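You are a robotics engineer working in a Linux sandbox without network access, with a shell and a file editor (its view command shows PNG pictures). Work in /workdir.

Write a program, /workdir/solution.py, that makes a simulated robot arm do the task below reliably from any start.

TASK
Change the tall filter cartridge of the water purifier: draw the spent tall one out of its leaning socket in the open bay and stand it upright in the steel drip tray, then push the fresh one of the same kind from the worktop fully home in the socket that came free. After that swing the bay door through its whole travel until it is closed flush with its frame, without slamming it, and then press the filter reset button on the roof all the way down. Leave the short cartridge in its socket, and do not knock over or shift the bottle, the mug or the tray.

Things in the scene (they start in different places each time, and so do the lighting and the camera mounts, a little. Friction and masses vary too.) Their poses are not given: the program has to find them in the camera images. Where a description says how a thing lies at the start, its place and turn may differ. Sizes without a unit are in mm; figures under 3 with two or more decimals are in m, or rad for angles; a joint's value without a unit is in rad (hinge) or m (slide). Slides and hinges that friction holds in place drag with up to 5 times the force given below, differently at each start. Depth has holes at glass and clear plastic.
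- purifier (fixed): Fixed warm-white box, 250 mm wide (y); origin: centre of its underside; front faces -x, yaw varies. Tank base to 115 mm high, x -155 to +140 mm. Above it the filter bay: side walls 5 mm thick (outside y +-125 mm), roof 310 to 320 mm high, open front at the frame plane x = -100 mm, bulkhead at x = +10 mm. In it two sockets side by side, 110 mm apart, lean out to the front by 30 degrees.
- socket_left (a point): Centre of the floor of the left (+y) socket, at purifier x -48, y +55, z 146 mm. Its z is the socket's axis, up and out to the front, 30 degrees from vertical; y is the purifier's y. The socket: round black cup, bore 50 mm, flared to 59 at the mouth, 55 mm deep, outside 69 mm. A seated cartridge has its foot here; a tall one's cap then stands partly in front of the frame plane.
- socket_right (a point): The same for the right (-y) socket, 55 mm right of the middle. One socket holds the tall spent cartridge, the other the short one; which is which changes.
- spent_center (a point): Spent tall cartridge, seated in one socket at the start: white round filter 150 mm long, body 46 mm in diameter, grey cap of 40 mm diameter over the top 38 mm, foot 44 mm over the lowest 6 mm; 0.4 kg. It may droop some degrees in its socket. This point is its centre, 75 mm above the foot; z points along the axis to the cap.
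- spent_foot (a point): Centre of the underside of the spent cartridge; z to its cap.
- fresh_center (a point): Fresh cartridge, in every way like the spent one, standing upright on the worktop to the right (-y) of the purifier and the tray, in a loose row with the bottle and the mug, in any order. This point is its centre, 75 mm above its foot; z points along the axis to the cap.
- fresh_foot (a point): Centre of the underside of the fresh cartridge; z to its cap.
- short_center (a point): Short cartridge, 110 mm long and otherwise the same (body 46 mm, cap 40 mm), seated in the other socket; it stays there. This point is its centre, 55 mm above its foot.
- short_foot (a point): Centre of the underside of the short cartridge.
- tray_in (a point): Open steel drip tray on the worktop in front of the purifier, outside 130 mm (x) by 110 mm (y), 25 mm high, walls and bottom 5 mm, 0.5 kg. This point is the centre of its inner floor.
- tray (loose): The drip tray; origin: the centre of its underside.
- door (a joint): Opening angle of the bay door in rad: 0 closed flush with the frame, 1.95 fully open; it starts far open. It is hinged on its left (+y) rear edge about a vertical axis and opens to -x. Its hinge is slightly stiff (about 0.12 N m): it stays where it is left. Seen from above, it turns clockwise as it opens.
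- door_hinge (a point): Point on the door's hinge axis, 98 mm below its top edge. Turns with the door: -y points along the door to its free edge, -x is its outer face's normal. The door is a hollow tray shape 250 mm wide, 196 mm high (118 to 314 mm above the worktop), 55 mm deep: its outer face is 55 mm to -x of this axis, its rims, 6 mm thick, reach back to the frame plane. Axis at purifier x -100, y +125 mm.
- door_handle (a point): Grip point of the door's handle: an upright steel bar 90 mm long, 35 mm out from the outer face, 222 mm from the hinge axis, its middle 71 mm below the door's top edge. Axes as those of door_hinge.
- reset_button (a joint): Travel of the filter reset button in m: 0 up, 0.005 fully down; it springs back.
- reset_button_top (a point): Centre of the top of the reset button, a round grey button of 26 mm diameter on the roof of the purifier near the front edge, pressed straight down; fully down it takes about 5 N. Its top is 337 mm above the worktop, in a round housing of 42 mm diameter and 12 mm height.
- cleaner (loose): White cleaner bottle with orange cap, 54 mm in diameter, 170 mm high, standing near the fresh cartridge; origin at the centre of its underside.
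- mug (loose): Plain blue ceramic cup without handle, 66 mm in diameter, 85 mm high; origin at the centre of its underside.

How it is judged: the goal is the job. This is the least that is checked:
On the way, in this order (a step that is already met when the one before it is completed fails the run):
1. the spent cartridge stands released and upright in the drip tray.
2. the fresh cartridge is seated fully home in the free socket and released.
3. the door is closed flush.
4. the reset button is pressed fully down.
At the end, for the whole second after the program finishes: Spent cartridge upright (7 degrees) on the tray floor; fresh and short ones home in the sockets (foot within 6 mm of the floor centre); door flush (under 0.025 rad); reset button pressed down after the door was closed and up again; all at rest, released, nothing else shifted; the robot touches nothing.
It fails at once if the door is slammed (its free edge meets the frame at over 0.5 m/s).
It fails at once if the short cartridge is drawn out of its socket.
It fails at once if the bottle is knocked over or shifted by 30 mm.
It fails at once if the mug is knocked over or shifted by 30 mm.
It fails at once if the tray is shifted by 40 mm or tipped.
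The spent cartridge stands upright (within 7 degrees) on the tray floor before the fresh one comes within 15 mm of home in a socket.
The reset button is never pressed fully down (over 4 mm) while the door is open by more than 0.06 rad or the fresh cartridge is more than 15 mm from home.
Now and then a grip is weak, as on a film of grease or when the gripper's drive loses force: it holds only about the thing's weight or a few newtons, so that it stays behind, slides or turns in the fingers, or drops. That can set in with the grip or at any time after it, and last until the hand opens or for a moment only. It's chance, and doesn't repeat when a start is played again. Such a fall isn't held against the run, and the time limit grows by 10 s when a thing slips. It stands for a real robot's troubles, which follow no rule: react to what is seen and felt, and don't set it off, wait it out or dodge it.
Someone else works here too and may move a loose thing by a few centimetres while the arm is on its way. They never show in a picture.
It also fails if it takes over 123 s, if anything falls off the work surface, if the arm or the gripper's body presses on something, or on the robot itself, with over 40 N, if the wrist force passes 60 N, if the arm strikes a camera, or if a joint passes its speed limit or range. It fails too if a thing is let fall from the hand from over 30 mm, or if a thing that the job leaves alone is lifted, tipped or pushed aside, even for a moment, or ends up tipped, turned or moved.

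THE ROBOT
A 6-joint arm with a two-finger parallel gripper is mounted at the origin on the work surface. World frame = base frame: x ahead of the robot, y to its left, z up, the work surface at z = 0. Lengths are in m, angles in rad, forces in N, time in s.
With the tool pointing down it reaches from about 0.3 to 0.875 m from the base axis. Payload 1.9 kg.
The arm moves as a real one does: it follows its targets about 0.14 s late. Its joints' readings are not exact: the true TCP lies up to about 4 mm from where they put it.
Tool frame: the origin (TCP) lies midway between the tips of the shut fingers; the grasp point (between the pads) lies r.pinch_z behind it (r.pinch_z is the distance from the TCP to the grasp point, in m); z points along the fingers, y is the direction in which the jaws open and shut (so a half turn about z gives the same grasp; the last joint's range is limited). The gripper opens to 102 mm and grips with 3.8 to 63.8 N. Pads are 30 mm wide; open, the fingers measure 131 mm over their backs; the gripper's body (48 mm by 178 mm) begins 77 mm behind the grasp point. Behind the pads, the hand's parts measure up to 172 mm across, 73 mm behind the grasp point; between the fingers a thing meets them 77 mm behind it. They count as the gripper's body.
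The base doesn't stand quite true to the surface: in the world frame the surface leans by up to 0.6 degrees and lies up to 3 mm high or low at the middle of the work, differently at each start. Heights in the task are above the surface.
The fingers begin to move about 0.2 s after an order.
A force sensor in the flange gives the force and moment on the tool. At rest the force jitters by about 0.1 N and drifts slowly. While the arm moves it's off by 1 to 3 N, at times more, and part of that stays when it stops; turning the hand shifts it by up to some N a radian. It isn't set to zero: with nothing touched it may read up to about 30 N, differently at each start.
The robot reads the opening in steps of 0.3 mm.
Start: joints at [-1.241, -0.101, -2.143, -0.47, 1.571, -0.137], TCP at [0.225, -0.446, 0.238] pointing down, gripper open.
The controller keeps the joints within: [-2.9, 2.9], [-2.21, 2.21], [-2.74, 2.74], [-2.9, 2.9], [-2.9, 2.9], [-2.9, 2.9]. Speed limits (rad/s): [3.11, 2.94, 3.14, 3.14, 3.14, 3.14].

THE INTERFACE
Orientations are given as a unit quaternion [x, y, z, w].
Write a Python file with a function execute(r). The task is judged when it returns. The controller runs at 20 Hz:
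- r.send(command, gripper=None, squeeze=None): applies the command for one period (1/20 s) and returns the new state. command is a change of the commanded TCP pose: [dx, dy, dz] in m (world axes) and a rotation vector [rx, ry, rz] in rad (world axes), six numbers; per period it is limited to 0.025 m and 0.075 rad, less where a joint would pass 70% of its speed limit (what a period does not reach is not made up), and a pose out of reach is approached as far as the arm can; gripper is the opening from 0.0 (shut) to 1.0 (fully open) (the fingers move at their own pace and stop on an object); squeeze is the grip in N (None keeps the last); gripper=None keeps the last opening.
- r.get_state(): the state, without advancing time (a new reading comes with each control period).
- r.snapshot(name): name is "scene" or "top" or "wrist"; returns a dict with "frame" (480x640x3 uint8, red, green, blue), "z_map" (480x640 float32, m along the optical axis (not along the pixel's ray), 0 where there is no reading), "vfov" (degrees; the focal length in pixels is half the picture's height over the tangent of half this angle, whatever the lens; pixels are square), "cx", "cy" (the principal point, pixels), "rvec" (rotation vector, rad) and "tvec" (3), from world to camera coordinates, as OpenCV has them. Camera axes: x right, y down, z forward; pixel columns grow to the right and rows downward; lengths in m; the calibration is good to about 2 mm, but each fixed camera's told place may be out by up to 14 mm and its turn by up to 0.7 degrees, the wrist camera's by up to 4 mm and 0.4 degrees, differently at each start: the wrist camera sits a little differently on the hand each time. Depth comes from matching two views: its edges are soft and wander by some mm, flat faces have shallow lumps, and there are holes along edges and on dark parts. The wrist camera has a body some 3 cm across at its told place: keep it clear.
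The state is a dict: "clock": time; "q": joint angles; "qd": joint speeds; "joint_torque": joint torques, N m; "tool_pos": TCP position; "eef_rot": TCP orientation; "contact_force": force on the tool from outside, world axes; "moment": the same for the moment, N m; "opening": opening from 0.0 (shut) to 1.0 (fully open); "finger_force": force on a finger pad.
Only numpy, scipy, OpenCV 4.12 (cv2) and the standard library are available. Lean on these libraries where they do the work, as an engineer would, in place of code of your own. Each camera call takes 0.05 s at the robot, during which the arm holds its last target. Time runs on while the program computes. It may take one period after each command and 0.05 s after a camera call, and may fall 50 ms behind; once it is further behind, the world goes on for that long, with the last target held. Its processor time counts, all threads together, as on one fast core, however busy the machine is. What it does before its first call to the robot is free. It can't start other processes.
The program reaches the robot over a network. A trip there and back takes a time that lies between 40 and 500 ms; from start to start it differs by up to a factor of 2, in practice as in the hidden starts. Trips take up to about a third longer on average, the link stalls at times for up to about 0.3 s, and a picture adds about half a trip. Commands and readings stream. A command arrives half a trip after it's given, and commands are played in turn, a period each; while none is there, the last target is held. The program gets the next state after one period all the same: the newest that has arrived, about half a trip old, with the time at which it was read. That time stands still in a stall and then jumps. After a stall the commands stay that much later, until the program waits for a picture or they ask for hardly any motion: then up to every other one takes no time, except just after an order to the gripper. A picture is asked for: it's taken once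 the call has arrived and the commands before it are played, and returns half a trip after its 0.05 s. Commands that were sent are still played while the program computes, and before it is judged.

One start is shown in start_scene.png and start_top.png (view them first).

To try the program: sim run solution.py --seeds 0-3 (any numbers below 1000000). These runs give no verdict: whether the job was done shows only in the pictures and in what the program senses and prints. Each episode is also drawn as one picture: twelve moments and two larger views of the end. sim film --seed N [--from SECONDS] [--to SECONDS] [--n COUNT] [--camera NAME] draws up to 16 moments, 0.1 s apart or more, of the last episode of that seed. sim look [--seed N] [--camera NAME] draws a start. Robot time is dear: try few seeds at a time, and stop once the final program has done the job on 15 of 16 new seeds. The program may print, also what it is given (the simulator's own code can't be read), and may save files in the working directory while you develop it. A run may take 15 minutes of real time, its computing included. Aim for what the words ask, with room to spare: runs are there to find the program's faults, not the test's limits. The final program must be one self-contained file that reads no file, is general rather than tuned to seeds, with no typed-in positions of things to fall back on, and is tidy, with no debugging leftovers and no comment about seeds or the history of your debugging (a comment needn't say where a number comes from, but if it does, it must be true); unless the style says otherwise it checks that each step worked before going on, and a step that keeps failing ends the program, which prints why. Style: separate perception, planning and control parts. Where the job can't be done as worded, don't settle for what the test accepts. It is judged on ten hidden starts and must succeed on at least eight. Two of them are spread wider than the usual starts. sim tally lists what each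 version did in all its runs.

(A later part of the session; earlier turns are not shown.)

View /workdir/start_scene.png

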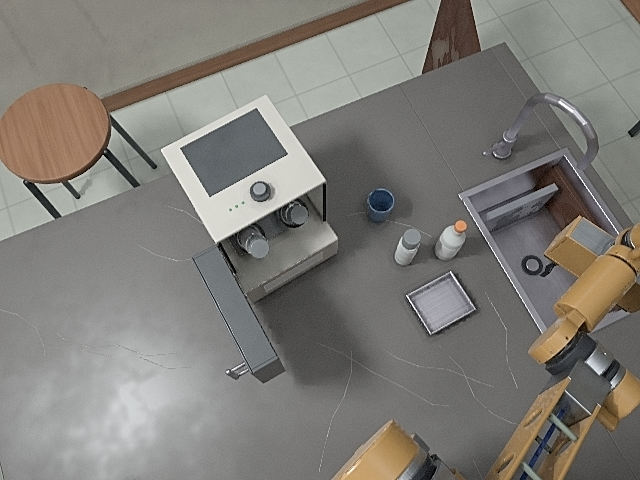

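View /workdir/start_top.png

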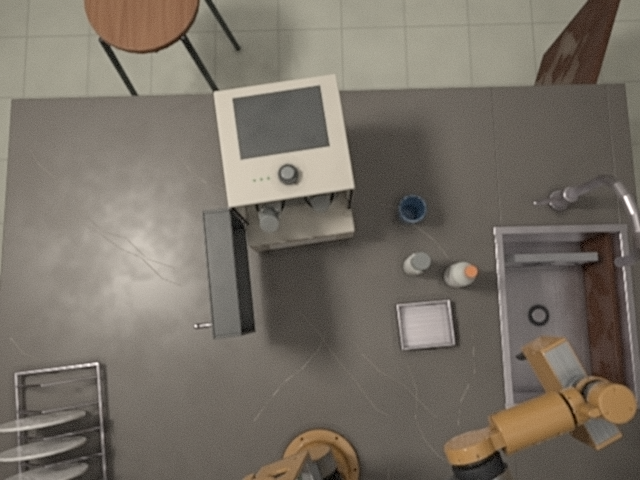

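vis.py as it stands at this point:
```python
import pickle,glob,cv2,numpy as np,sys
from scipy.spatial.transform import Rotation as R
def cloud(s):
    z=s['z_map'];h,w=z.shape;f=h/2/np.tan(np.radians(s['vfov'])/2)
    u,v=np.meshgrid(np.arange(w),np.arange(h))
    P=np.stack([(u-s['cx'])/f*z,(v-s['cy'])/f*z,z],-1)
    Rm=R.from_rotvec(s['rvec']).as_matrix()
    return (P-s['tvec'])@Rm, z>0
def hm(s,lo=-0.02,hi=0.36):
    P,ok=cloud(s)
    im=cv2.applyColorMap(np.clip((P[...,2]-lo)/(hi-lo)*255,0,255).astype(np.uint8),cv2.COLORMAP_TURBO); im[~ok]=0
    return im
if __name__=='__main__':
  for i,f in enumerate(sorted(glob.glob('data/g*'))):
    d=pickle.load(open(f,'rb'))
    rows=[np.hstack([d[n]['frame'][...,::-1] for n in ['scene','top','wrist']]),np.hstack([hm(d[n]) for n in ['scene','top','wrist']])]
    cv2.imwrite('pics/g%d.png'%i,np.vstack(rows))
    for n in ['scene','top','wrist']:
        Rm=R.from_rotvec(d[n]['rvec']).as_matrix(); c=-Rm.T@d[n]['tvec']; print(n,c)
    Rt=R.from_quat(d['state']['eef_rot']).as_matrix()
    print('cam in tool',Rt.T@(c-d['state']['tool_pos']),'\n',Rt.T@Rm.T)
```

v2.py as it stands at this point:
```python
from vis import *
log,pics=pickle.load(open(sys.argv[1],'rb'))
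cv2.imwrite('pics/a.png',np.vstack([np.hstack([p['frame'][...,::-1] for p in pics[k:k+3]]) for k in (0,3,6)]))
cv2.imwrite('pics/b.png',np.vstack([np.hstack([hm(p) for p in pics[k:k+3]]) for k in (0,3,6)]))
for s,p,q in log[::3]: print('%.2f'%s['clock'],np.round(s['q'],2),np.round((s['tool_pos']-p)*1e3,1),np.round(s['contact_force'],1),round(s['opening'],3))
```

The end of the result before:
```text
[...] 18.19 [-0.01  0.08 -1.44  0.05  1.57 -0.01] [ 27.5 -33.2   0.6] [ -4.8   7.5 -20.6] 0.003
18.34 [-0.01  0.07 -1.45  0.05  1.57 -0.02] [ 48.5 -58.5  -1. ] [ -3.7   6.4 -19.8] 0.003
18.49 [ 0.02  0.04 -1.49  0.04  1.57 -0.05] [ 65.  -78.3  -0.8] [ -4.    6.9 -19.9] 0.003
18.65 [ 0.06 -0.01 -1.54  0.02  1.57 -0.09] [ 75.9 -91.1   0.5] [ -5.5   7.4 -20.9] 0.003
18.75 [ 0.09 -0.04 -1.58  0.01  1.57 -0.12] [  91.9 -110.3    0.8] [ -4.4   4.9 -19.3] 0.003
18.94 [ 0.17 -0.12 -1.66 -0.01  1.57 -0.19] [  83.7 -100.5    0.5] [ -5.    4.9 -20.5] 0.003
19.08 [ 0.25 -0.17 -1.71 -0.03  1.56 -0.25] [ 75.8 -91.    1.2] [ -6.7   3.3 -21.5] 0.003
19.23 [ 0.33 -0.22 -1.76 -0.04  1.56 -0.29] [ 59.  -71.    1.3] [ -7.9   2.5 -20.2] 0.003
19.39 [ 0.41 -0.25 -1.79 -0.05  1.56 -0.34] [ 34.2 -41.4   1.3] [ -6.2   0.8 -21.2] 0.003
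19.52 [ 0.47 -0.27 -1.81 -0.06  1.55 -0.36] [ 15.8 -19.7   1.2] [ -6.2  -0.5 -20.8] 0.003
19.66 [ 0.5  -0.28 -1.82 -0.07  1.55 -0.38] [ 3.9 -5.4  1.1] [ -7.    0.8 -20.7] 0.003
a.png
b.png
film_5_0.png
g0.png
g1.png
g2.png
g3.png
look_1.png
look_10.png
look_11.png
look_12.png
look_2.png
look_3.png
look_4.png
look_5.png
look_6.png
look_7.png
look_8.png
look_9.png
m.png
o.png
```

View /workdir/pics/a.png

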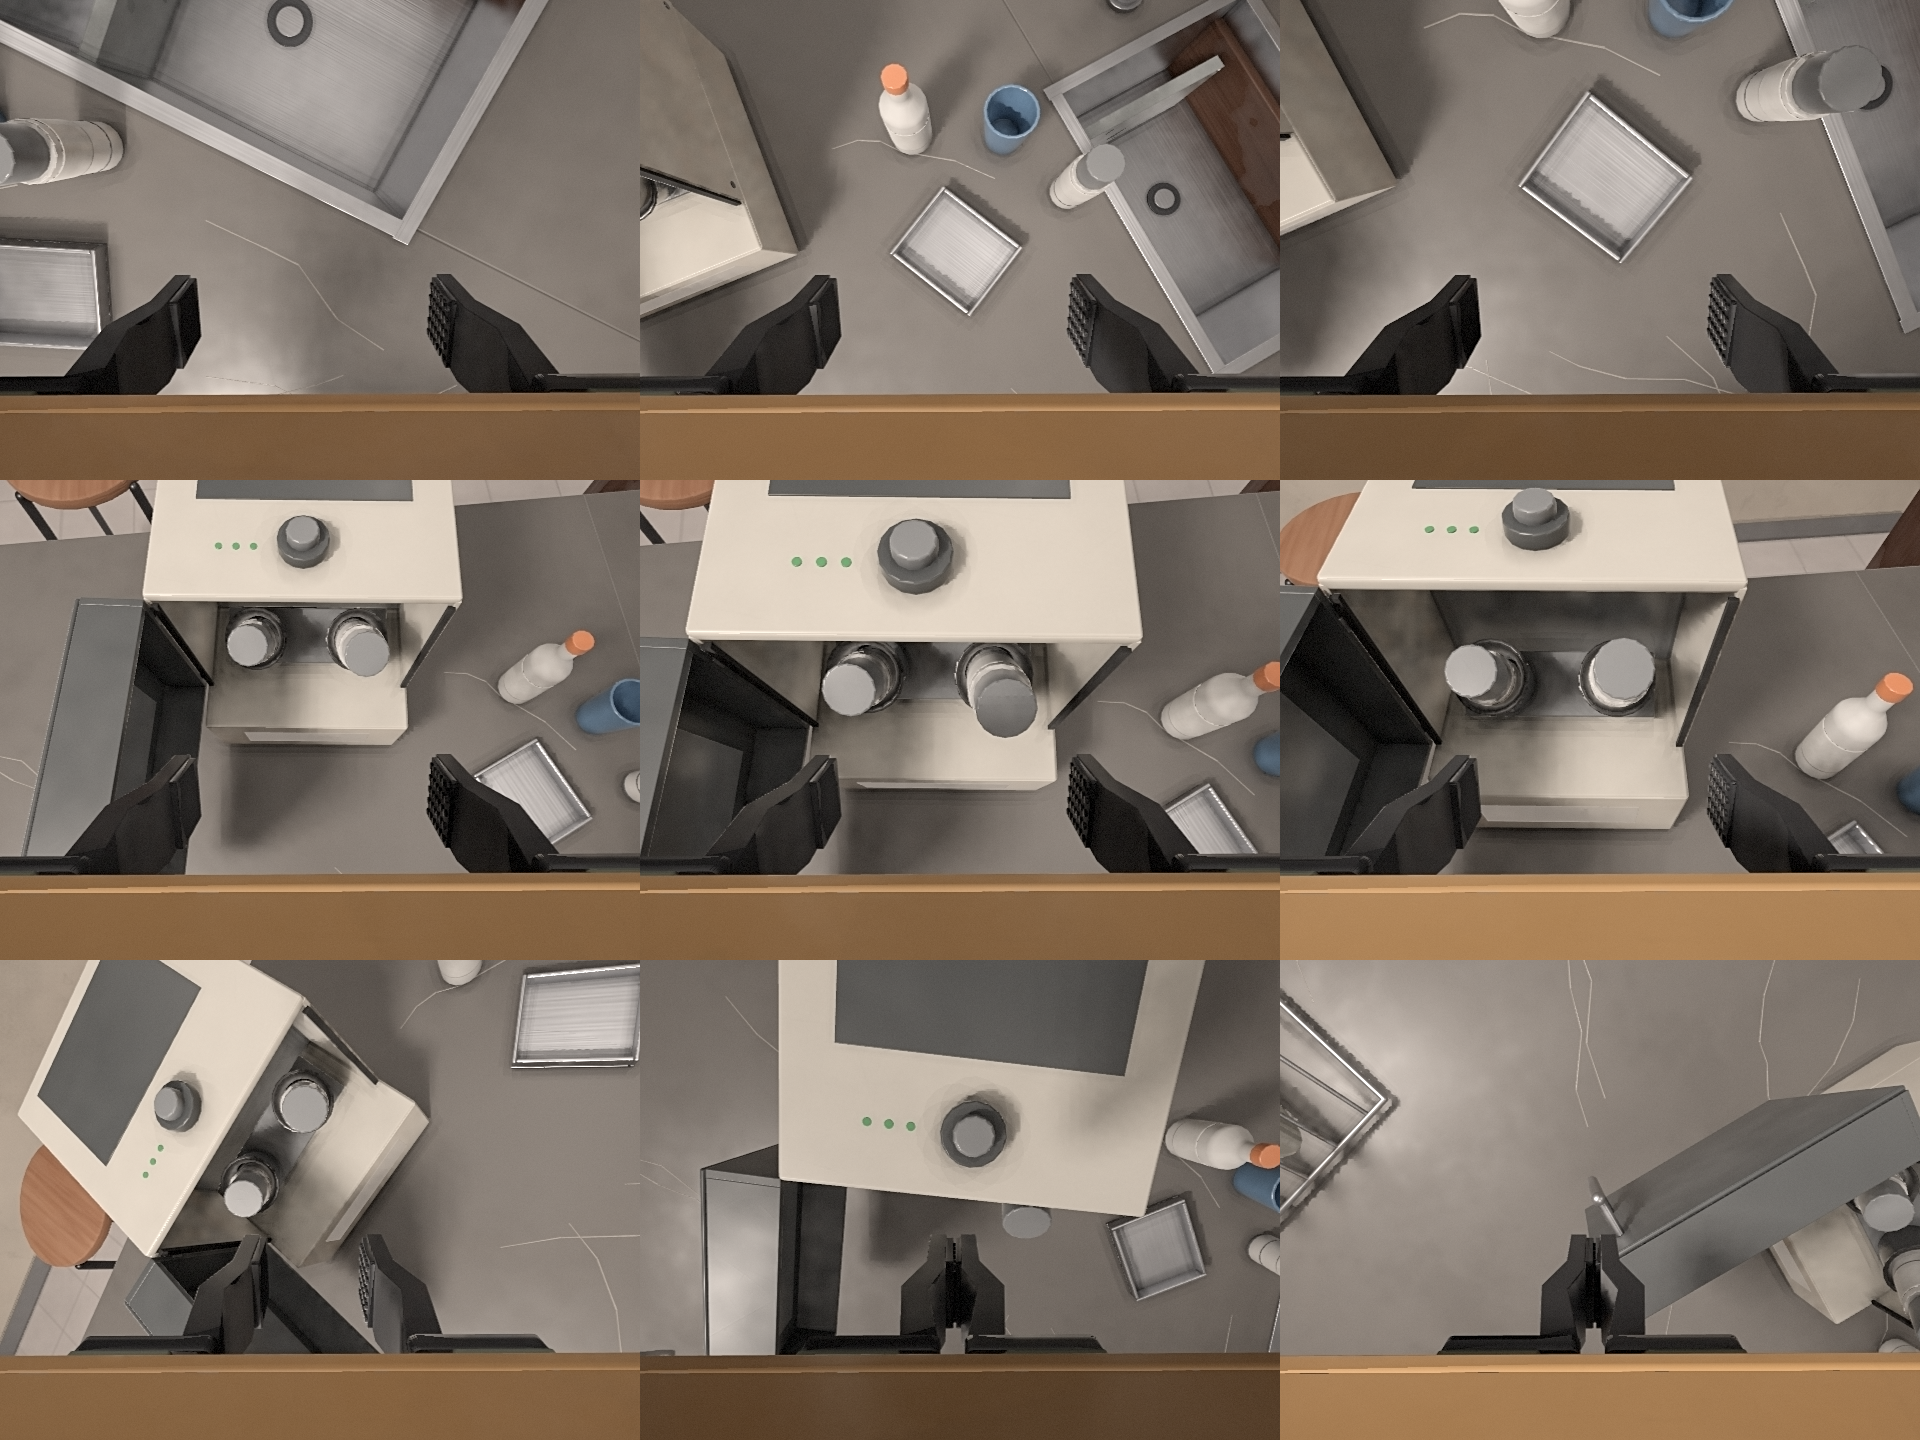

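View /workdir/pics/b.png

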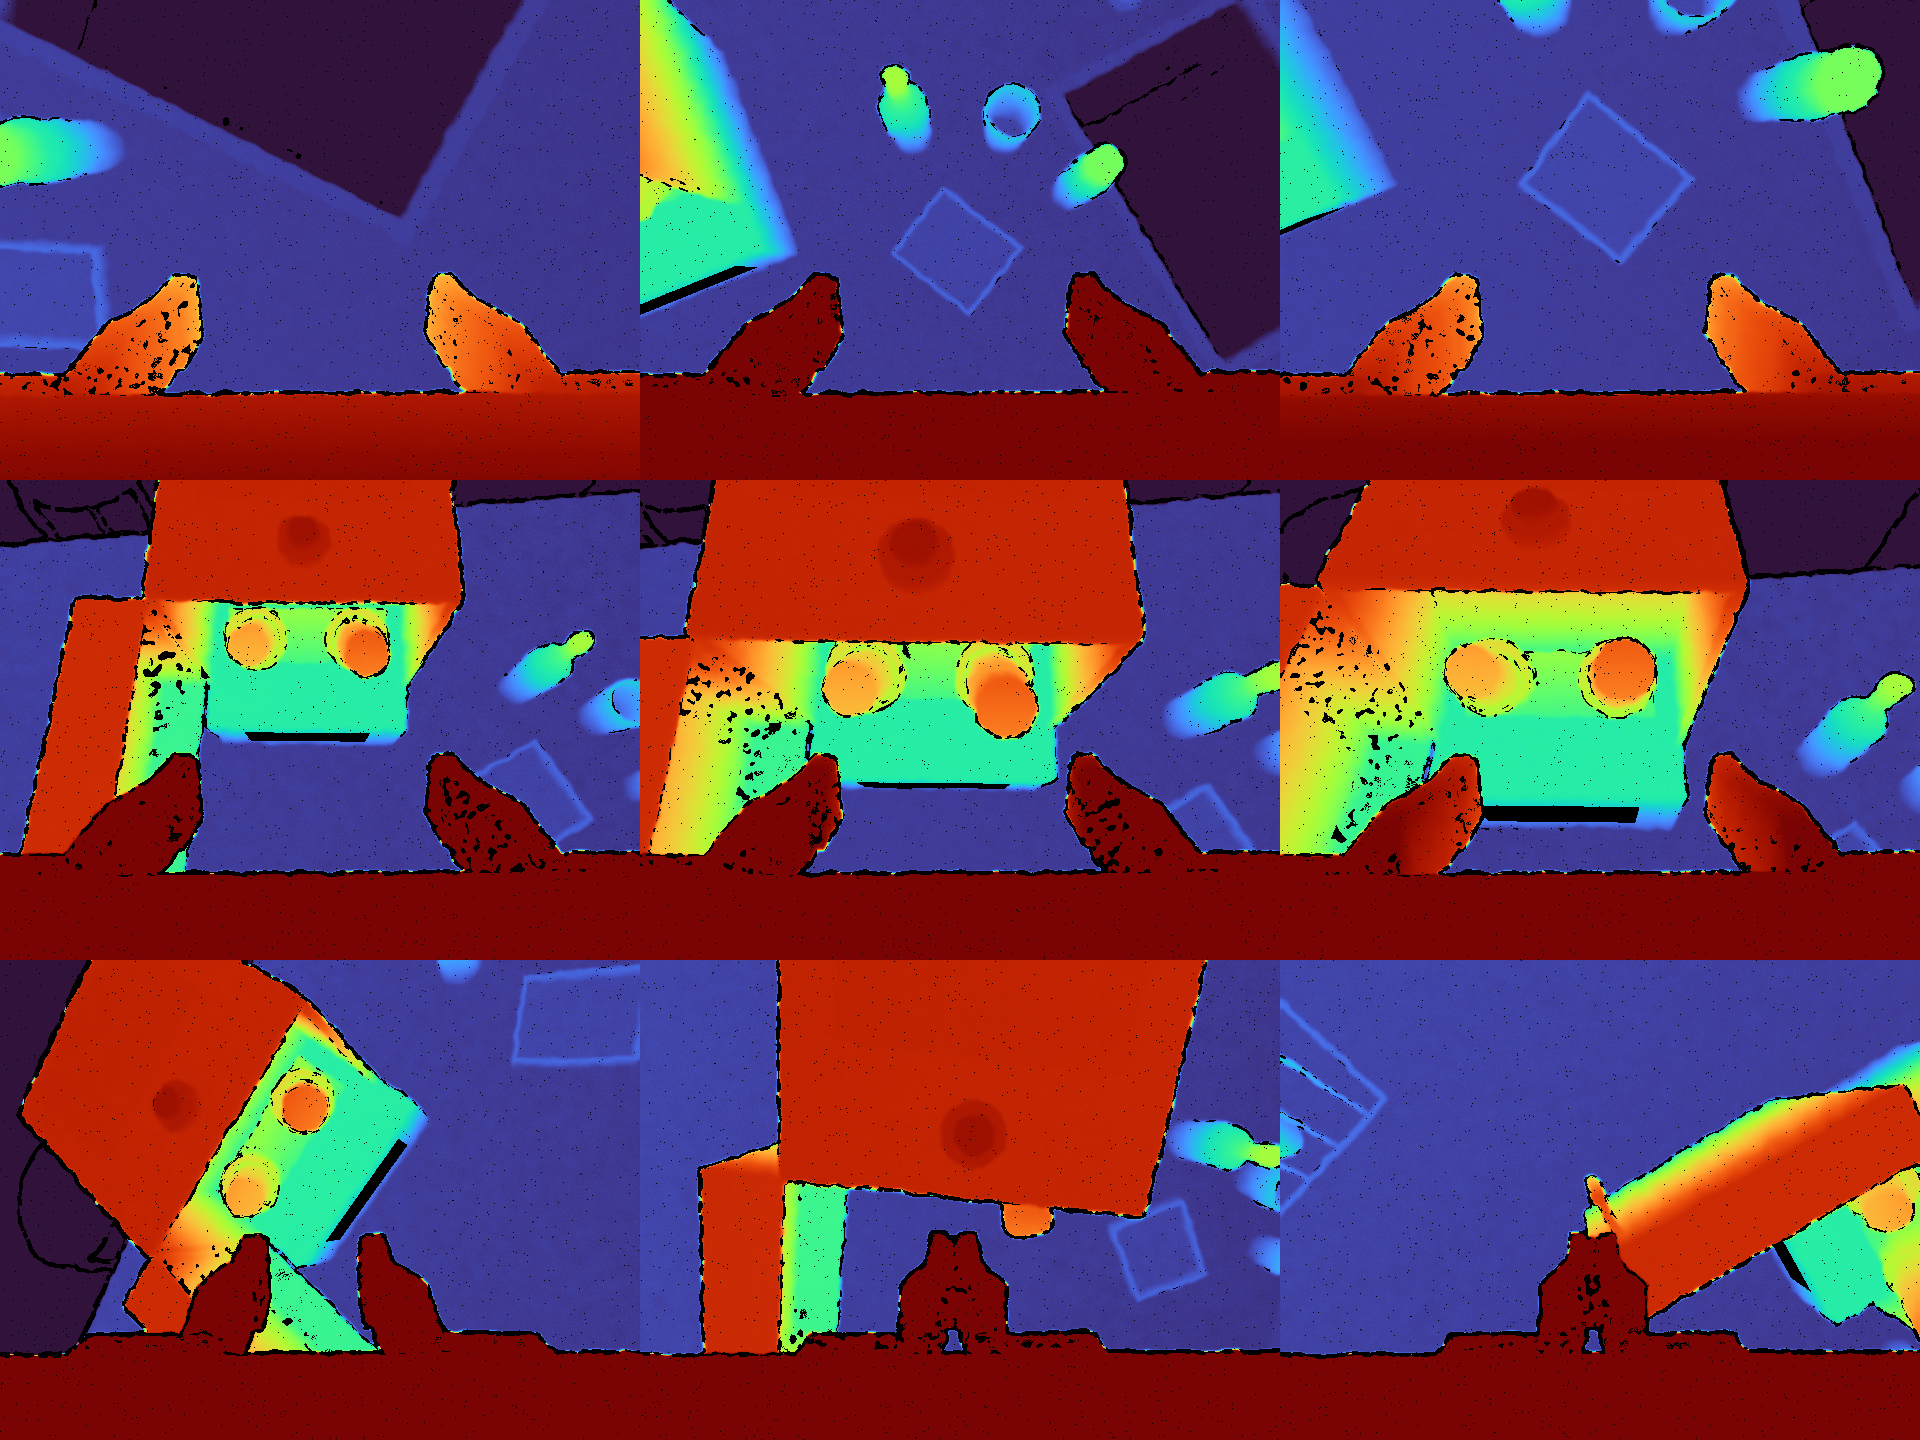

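```bash
cd /workdir; cat > kin.py <<'E'
from vis import *
log,pics=pickle.load(open('data/e0.pkl','rb'))
q=np.array([s['q'] for s,_,_ in log]);P=np.array([s['tool_pos'] for s,_,_ in log]);Q=R.from_quat([s['eef_rot'] for s,_,_ in log])
import itertools
best=[]
# orientation model
for sg in itertools.product([1,-1],repeat=5):
  for ax5,ax6 in itertools.product('xz','xyz'):
    E=lambda a,v:R.from_euler(a,v[:,None])
    M=E('z',q[:,0])*E('y',sg[0]*q[:,1]+sg[1]*q[:,2]+sg[2]*q[:,3])*E(ax5,sg[3]*q[:,4])*E(ax6,sg[4]*q[:,5])
    D=M.inv()*Q; e=(D*D[0].inv()).magnitude().max(); best.append((e,sg,ax5,ax6,np.round(D[0].as_matrix(),3)))
best.sort(key=lambda b:b[0])
for b in best[:2]: print(b)
e,sg,ax5,ax6,D=best[0]
R1=E('z',q[:,0]);R2=R1*E('y',sg[0]*q[:,1]);R3=R2*E('y',sg[1]*q[:,2]);R4=R3*E('y',sg[2]*q[:,3]);
A=np.concatenate([R1.as_matrix(),R2.as_matrix()[:,:,[0,2]],R3.as_matrix()[:,:,[0,2]],R4.as_matrix()[:,:,[0,2]],Q.as_matrix()],2)
x,*_=np.linalg.lstsq(A.reshape(-1,A.shape[2]),P.ravel(),rcond=None); print(np.round(x,4),np.abs(A@x-P).max())
# hand shape in tool frame
for k in (1,7):
    p=pics[k];C,ok=cloud(p);s=p['state'];T=(C[ok]-s['tool_pos'])@R.from_quat(s['eef_rot']).as_matrix()*1e3
    T=T[(T[:,2]<8)&(np.abs(T[:,0])<60)&(np.abs(T[:,1])<100)]
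    for z in range(4,-130,-6):
        t=T[np.abs(T[:,2]-z)<3]
        if len(t)>10:
            a=t[t[:,1]>0];b=t[t[:,1]<0]
            print(z,len(t),np.round(np.percentile(t[:,0],[2,50,98]),1),np.round(np.percentile(a[:,1],[2,98]),1) if len(a) else '',np.round(np.percentile(b[:,1],[2,98]),1) if len(b) else '')
E
python3 kin.py
```

View /workdir/pics/film_5_0.png

```text
(np.float64(7.731808680624464e-16), (1, -1, 1, 1, -1), 'z', 'y', array([[ 0., -1.,  0.],
       [-0., -0., -1.],
       [ 1.,  0., -0.]]))
(np.float64(0.14378394922796953), (1, -1, 1, 1, 1), 'x', 'x', array([[-0.,  0.,  1.],
       [ 1.,  0.,  0.],
       [-0.,  1., -0.]]))
[ 0.      0.0683  0.287   0.      0.3561 -0.      0.3591 -0.      0.2112
  0.     -0.      0.24  ] 1.6653345369377348e-15
4 90 [-51.6  -9.5   9.7] [39.2 78.5] [-75.8 -49.5]
-2 196 [-46.5   0.2  11.6] [38.5 70.1] [-78.2 -17.4]
-8 536 [-29.2   4.8  12.4] [51.6 68.4] [-67.  -49.7]
-14 784 [-24.1   3.4  12.6] [51.4 68.1] [-67.8 -49.4]
-20 892 [-21.7   4.8  12.9] [51.4 67.9] [-65.8 -49.6]
-26 1394 [-18.3   2.   12.9] [51.4 62.1] [-62.2 -49.5]
-32 1613 [-17.5   1.5  12.9] [52.6 68.4] [-61.6 -49.9]
-38 1950 [-16.5   0.9  12.8] [54.4 67.7] [-65.9 -52.6]
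-44 2209 [-14.9   2.3  12.8] [56. 67.] [-65.1 -54. ]
-50 2102 [-12.    3.3  12.9] [57.6 68.3] [-67.6 -55.5]
-56 1283 [-8.7  7.5 13. ] [52.7 71.4] [-71.6 -52.6]
-62 1343 [-5.   9.9 13. ] [46.1 71.2] [-68.2 -37.8]
-68 1300 [-0.3 11.3 13. ] [40.6 74. ] [-68.5 -33.6]
-74 1207 [ 3.5 11.9 13.1] [31.9 81. ] [-72.6 -35.3]
-80 830 [ 7.4 12.5 15.8] [10. 81.] [-76.5  -9.6]
-86 2747 [12.1 16.  17. ] [24.  78.1] [-72.6 -15. ]
-92 1121 [15.2 16.9 19.4] [ 5.6 74. ] [-69.   -3.7]
-98 6546 [19.6 21.  21.9] [ 1.5 66.4] [-61.3  -1.2]
-104 13484 [20.2 21.1 22. ] [ 1.2 62.5] [-57.5  -1.2]
-110 15966 [20.1 21.1 22.1] [ 1.2 58. ] [-53.1  -1.1]
-116 17484 [20.2 21.2 22.2] [ 1.1 53.7] [-48.9  -0.9]
-122 265 [21.5 21.9 22.7] [ 1.1 51.4] [-46.   -1.9]
4 44 [-47.1   7.3  10.4] [ 0.6 42.9] [-14.1  -0.3]
-2 90 [-39.6  11.1  12.3] [ 0.4 16.2] [-47.1  -1. ]
-8 212 [-32.2  12.   12.6] [ 0.1 12. ] [-18.8  -0.4]
-14 255 [-26.4  11.7  12.6] [ 0.2 11.2] [-56.5  -0.3]
-20 288 [-22.7  11.8  12.8] [ 0.2 12.6] [-17.8  -0.2]
-26 916 [-16.6   5.2  12.6] [ 0.3 10.7] [-18.   -0.1]
-32 685 [-16.5   6.6  12.8] [ 0.3 16.2] [-18.4  -0.1]
-38 837 [-13.2   7.8  12.9] [ 4.4 18.5] [-15.5  -1.8]
-44 978 [-10.3  10.1  12.9] [ 5.6 19.1] [-16.  -3.]
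-50 705 [-6.8 12.1 13.1] [ 6.2 29. ] [-26.7  -3.6]
-56 597 [-7.1 12.3 13.1] [ 6.7 46.3] [-66.9  -3.5]
-62 710 [-3.6 12.4 13.2] [ 6.7 78.1] [-54.5  -4. ]
-68 783 [ 0.4 12.3 13.2] [ 6.3 73.2] [-68.6  -3.5]
-74 814 [ 3.7 12.3 13.1] [ 6.  59.1] [-68.3  -3. ]
-80 542 [ 6.9 14.3 15.9] [ 5.  61.1] [-75.8  -2.3]
-86 3023 [13.6 16.1 16.9] [ 5.4 54.3] [-47.2  -2.7]
-92 1245 [15.7 17.3 19.7] [ 3.7 70.1] [-64.1  -2.3]
-98 7321 [19.9 21.1 22. ] [ 1.3 66.2] [-60.2  -1.1]
-104 13835 [20.2 21.2 22.1] [ 1.3 62.5] [-56.9  -1.3]
-110 15950 [20.2 21.2 22.1] [ 1.2 58. ] [-52.5  -1. ]
-116 16601 [20.2 21.2 22.2] [ 1.1 53.8] [-48.4  -1. ]
-122 73 [21.9 22.3 22.7] [ 0.9 51.9] [-42.9  -1. ]
```

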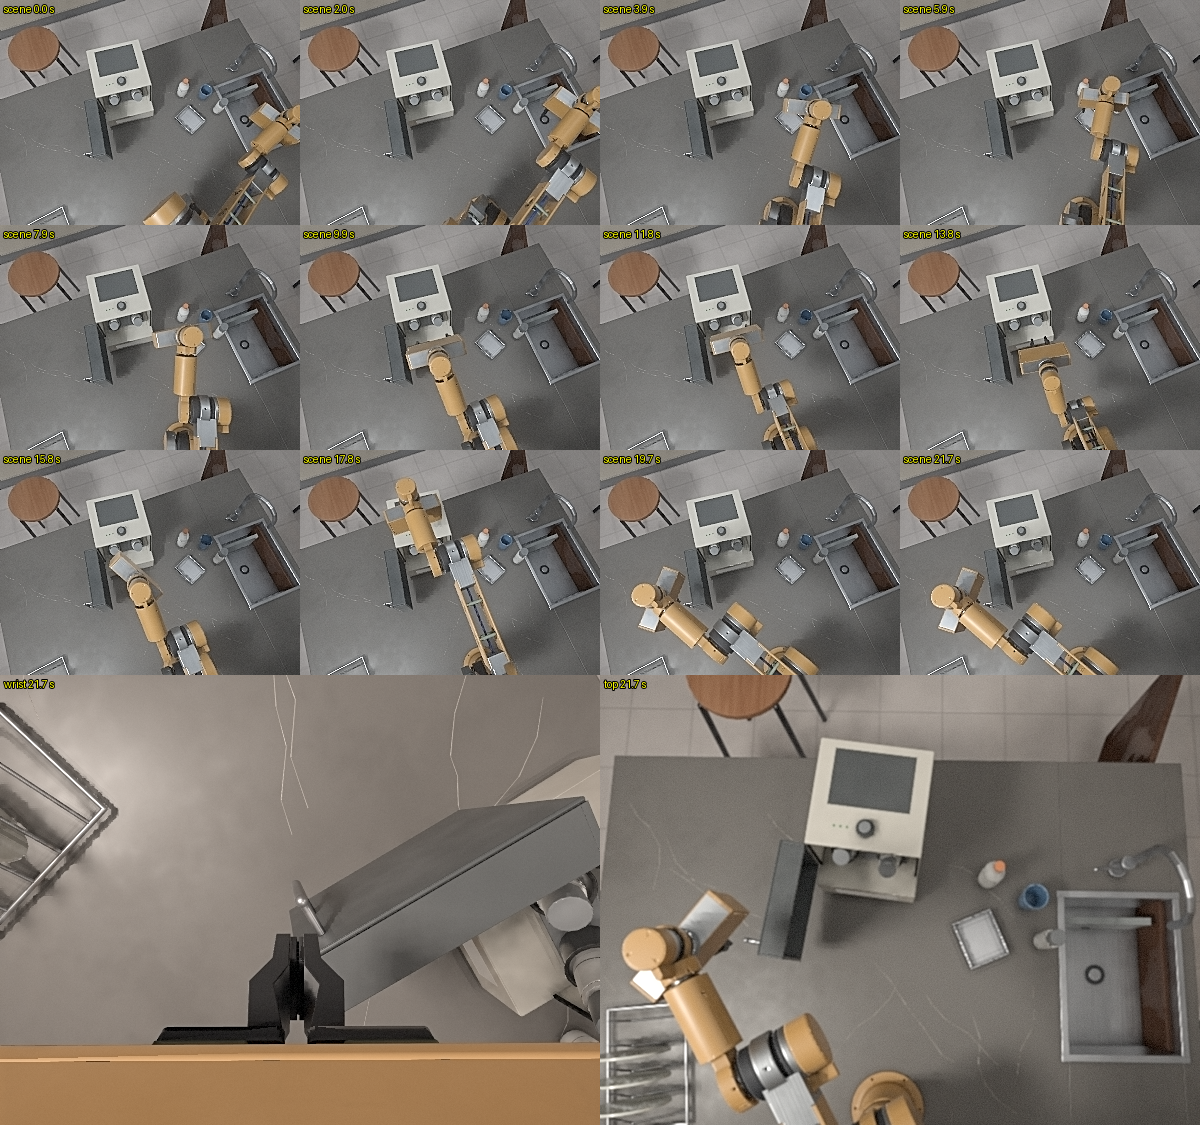

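```bash
cd /workdir; sed -i 's/np.round(x,4)/np.round(x,7)/' kin.py; python3 kin.py | sed -n 7,9p; cat > t1.py <<'E'
from vis import *
from scipy.optimize import least_squares
log,pics=pickle.load(open('data/e0.pkl','rb'))
faces=[ # axis, value, lo, hi
 (2,320,(-92,-115,0),(130,115,0)),(2,115,(-148,-110,0),(-110,110,0)),(0,10,(0,-105,215),(0,105,300)),
 (1,120,(-85,0,130),(0,0,300)),(1,-120,(-85,0,130),(0,0,300)),(0,-155,(0,-110,10),(0,110,105)),(2,0,(-330,-130,0),(-170,110,0))]
ims=[]
for k in (3,4,5,6):
    C,ok=cloud(pics[k]);C=C[ok]*1e3
    x=np.array([703,45,0,0,0,-0.11])
    for tol in (15,10,5,4,3):
        L=(C-x[:3])@R.from_rotvec(x[3:]).as_matrix(); sel=[]
        for a,v,lo,hi in faces:
            lo=np.array(lo,float);hi=np.array(hi,float);lo[a]=v-tol;hi[a]=v+tol
            sel.append(C[((L>lo)&(L<hi)).all(1)][::5])
        def res(x):
            M=R.from_rotvec(x[3:]).as_matrix()
            return [((s-x[:3])@M[:,f[0]]-f[1]) for s,f in zip(sel,faces)]
        x=least_squares(lambda x:np.concatenate(res(x)),x,loss='soft_l1').x
    print(k,np.round(x[:3],1),np.round(np.degrees(x[3:]),2),[(len(e),round(np.median(e),1),round(e.std(),1)) for e in res(x) if len(e)])
    L=(C-x[:3])@R.from_rotvec(x[3:]).as_matrix()
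    t=L[(np.abs(L[:,2]-337)<2)&(np.abs(L[:,1])<40)&(L[:,0]>-100)&(L[:,0]<0)];print('button',t.mean(0),np.percentile(t[:,:2],[1,99],axis=0).mean(0))
    t=L[(np.abs(L[:,2]-320)<2)&(np.abs(L[:,1])<100)&(L[:,0]<-80)];print('front',np.percentile(t[:,0],[.5,2,50]))
    t=L[(np.abs(L[:,2]-320)<2)&(L[:,0]>-90)];print('side',np.percentile(t[:,1],[.2,99.8]))
    im=np.zeros((700,480,3),np.uint8)
    for y,c in ((55,(0,255,0)),(-55,(0,128,255))):
        t=L[np.abs(L[:,1]-y)<6]; u=((t[:,0]+190)*2).astype(int);v=((345-t[:,2])*2).astype(int);m=(u>=0)&(u<480)&(v>=0)&(v<700);im[v[m],u[m]]=c
    f=lambda a,p:(int((-48-.5*a+.866*p+190)*2),int((345-146-.866*a-.5*p)*2))
    for l in (150,110): cv2.polylines(im,[np.array([f(0,-23),f(0,23),f(l,20),f(l,-20)])],True,(255,100,100))
    ims.append(im)
cv2.imwrite('pics/a.png',np.hstack(ims))
for f in sorted(glob.glob('data/g*')):
    d=pickle.load(open(f,'rb'));C,ok=cloud(d['wrist']);s=d['state'];T=(C[ok]-s['tool_pos'])@R.from_quat(s['eef_rot']).as_matrix()*1e3
    b=T[(T[:,2]<-102)&(T[:,2]>-116)&(np.abs(T[:,1])<40)]
    a=T[(T[:,2]<-12)&(T[:,2]>-28)&(np.abs(T[:,0])<9)&(np.abs(T[:,1])<57)]
    ff=T[(T[:,2]<-15)&(T[:,2]>-70)&(np.abs(T[:,0]-15)<6)&(np.abs(T[:,1])<70)]
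    fz=T[(T[:,2]<10)&(T[:,2]>-20)&(np.abs(T[:,0]-15)<5)&(np.abs(T[:,1])<70)]
    bz=T[(T[:,2]<-85)&(np.abs(T[:,0]-np.median(b[:,0]))<1)&(np.abs(T[:,1])<40)]
    print(np.median(b[:,0]),np.median(a[a[:,1]>0,1]),np.median(a[a[:,1]<0,1]),np.median(ff[:,0]),np.percentile(fz[:,2],97),np.percentile(bz[:,2],99))
    W=C[ok]; W=W[np.abs(W[:,2])<.008]; print('  table',np.median(W[:,2]))
E
python3 t1.py
```

View /workdir/pics/a.png

```text
[ 0.       0.0683   0.28703  0.       0.35608 -0.       0.35913 -0.
  0.21122  0.      -0.       0.24   ] 1.6653345369377348e-15
4 90 [-51.6  -9.5   9.7] [39.2 78.5] [-75.8 -49.5]
3 [701.2  43.3   3.3] [ 0.2  -0.36 -6.33] [(5766, np.float64(0.0), np.float64(0.8)), (1040, np.float64(-0.2), np.float64(1.0)), (334, np.float64(0.1), np.float64(1.2)), (280, np.float64(-0.1), np.float64(0.9)), (264, np.float64(-0.0), np.float64(0.9)), (3737, np.float64(-0.0), np.float64(1.1))]
button [-56.15294015   0.63835738 337.1042653 ] [-52.10491946   0.33782141]
front [-98.68864036 -98.00252942 -89.52802093]
side [-121.22948533  121.86921373]
4 [700.8  42.8   3.4] [ 0.19 -0.42 -6.48] [(10693, np.float64(0.0), np.float64(0.7)), (1543, np.float64(-0.3), np.float64(0.9)), (540, np.float64(0.2), np.float64(0.8)), (378, np.float64(-0.2), np.float64(0.6)), (148, np.float64(-0.1), np.float64(0.7)), (2619, np.float64(0.1), np.float64(1.0))]
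button [-5.74369816e+01 -3.29401312e-01  3.37123284e+02] [-52.23450053   0.60939856]
front [-98.91840577 -98.212415   -89.66240149]
side [-121.94497095  122.13958581]
5 [701.   42.4   3. ] [ 0.02 -0.46 -6.28] [(5976, np.float64(0.0), np.float64(0.6)), (1388, np.float64(-0.3), np.float64(0.9)), (1231, np.float64(0.2), np.float64(0.8)), (651, np.float64(-0.3), np.float64(0.7)), (502, np.float64(0.0), np.float64(0.8)), (1071, np.float64(0.1), np.float64(1.0))]
button [-58.7008308   -1.21741079 337.13806338] [-50.96260405   0.32660412]
front [-248.25225347 -243.5782341   -91.46862816]
side [-121.81323931  121.60556956]
6 [704.4  45.8   5.1] [ 0.08 -0.7  -6.31] [(8169, np.float64(0.0), np.float64(0.7)), (1011, np.float64(-0.5), np.float64(0.9)), (477, np.float64(0.2), np.float64(0.9)), (135, np.float64(-0.6), np.float64(0.8)), (354, np.float64(-0.1), np.float64(1.0)), (3367, np.float64(0.1), np.float64(1.1))]
button [-56.7257769   -1.81793168 337.13115634] [-52.29957178  -0.14118969]
front [-98.68587376 -98.07358629 -89.80552131]
side [-122.39735084  119.65534103]
21.109970688214432 51.96560869675326 -50.11365536632283 12.03127488492104 -2.5813521303121756 -97.85090933145953
  table 0.0009378653066781083
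21.775343141454076 48.34573795725239 -53.88246296617504 12.623418100087619 -1.0274761880892802 -97.49706842235075
  table 0.0035155994627780176
20.547242004779935 51.479373823975735 -50.453169690103756 11.593521782439495 -1.5085044053577008 -96.72536377718318
  table -0.0026910658382538386
23.679368824584678 50.97525722348731 -51.181211948480374 14.260503855315207 0.3589651414538754 -98.85532108466664
  table -0.004101174114921842
```

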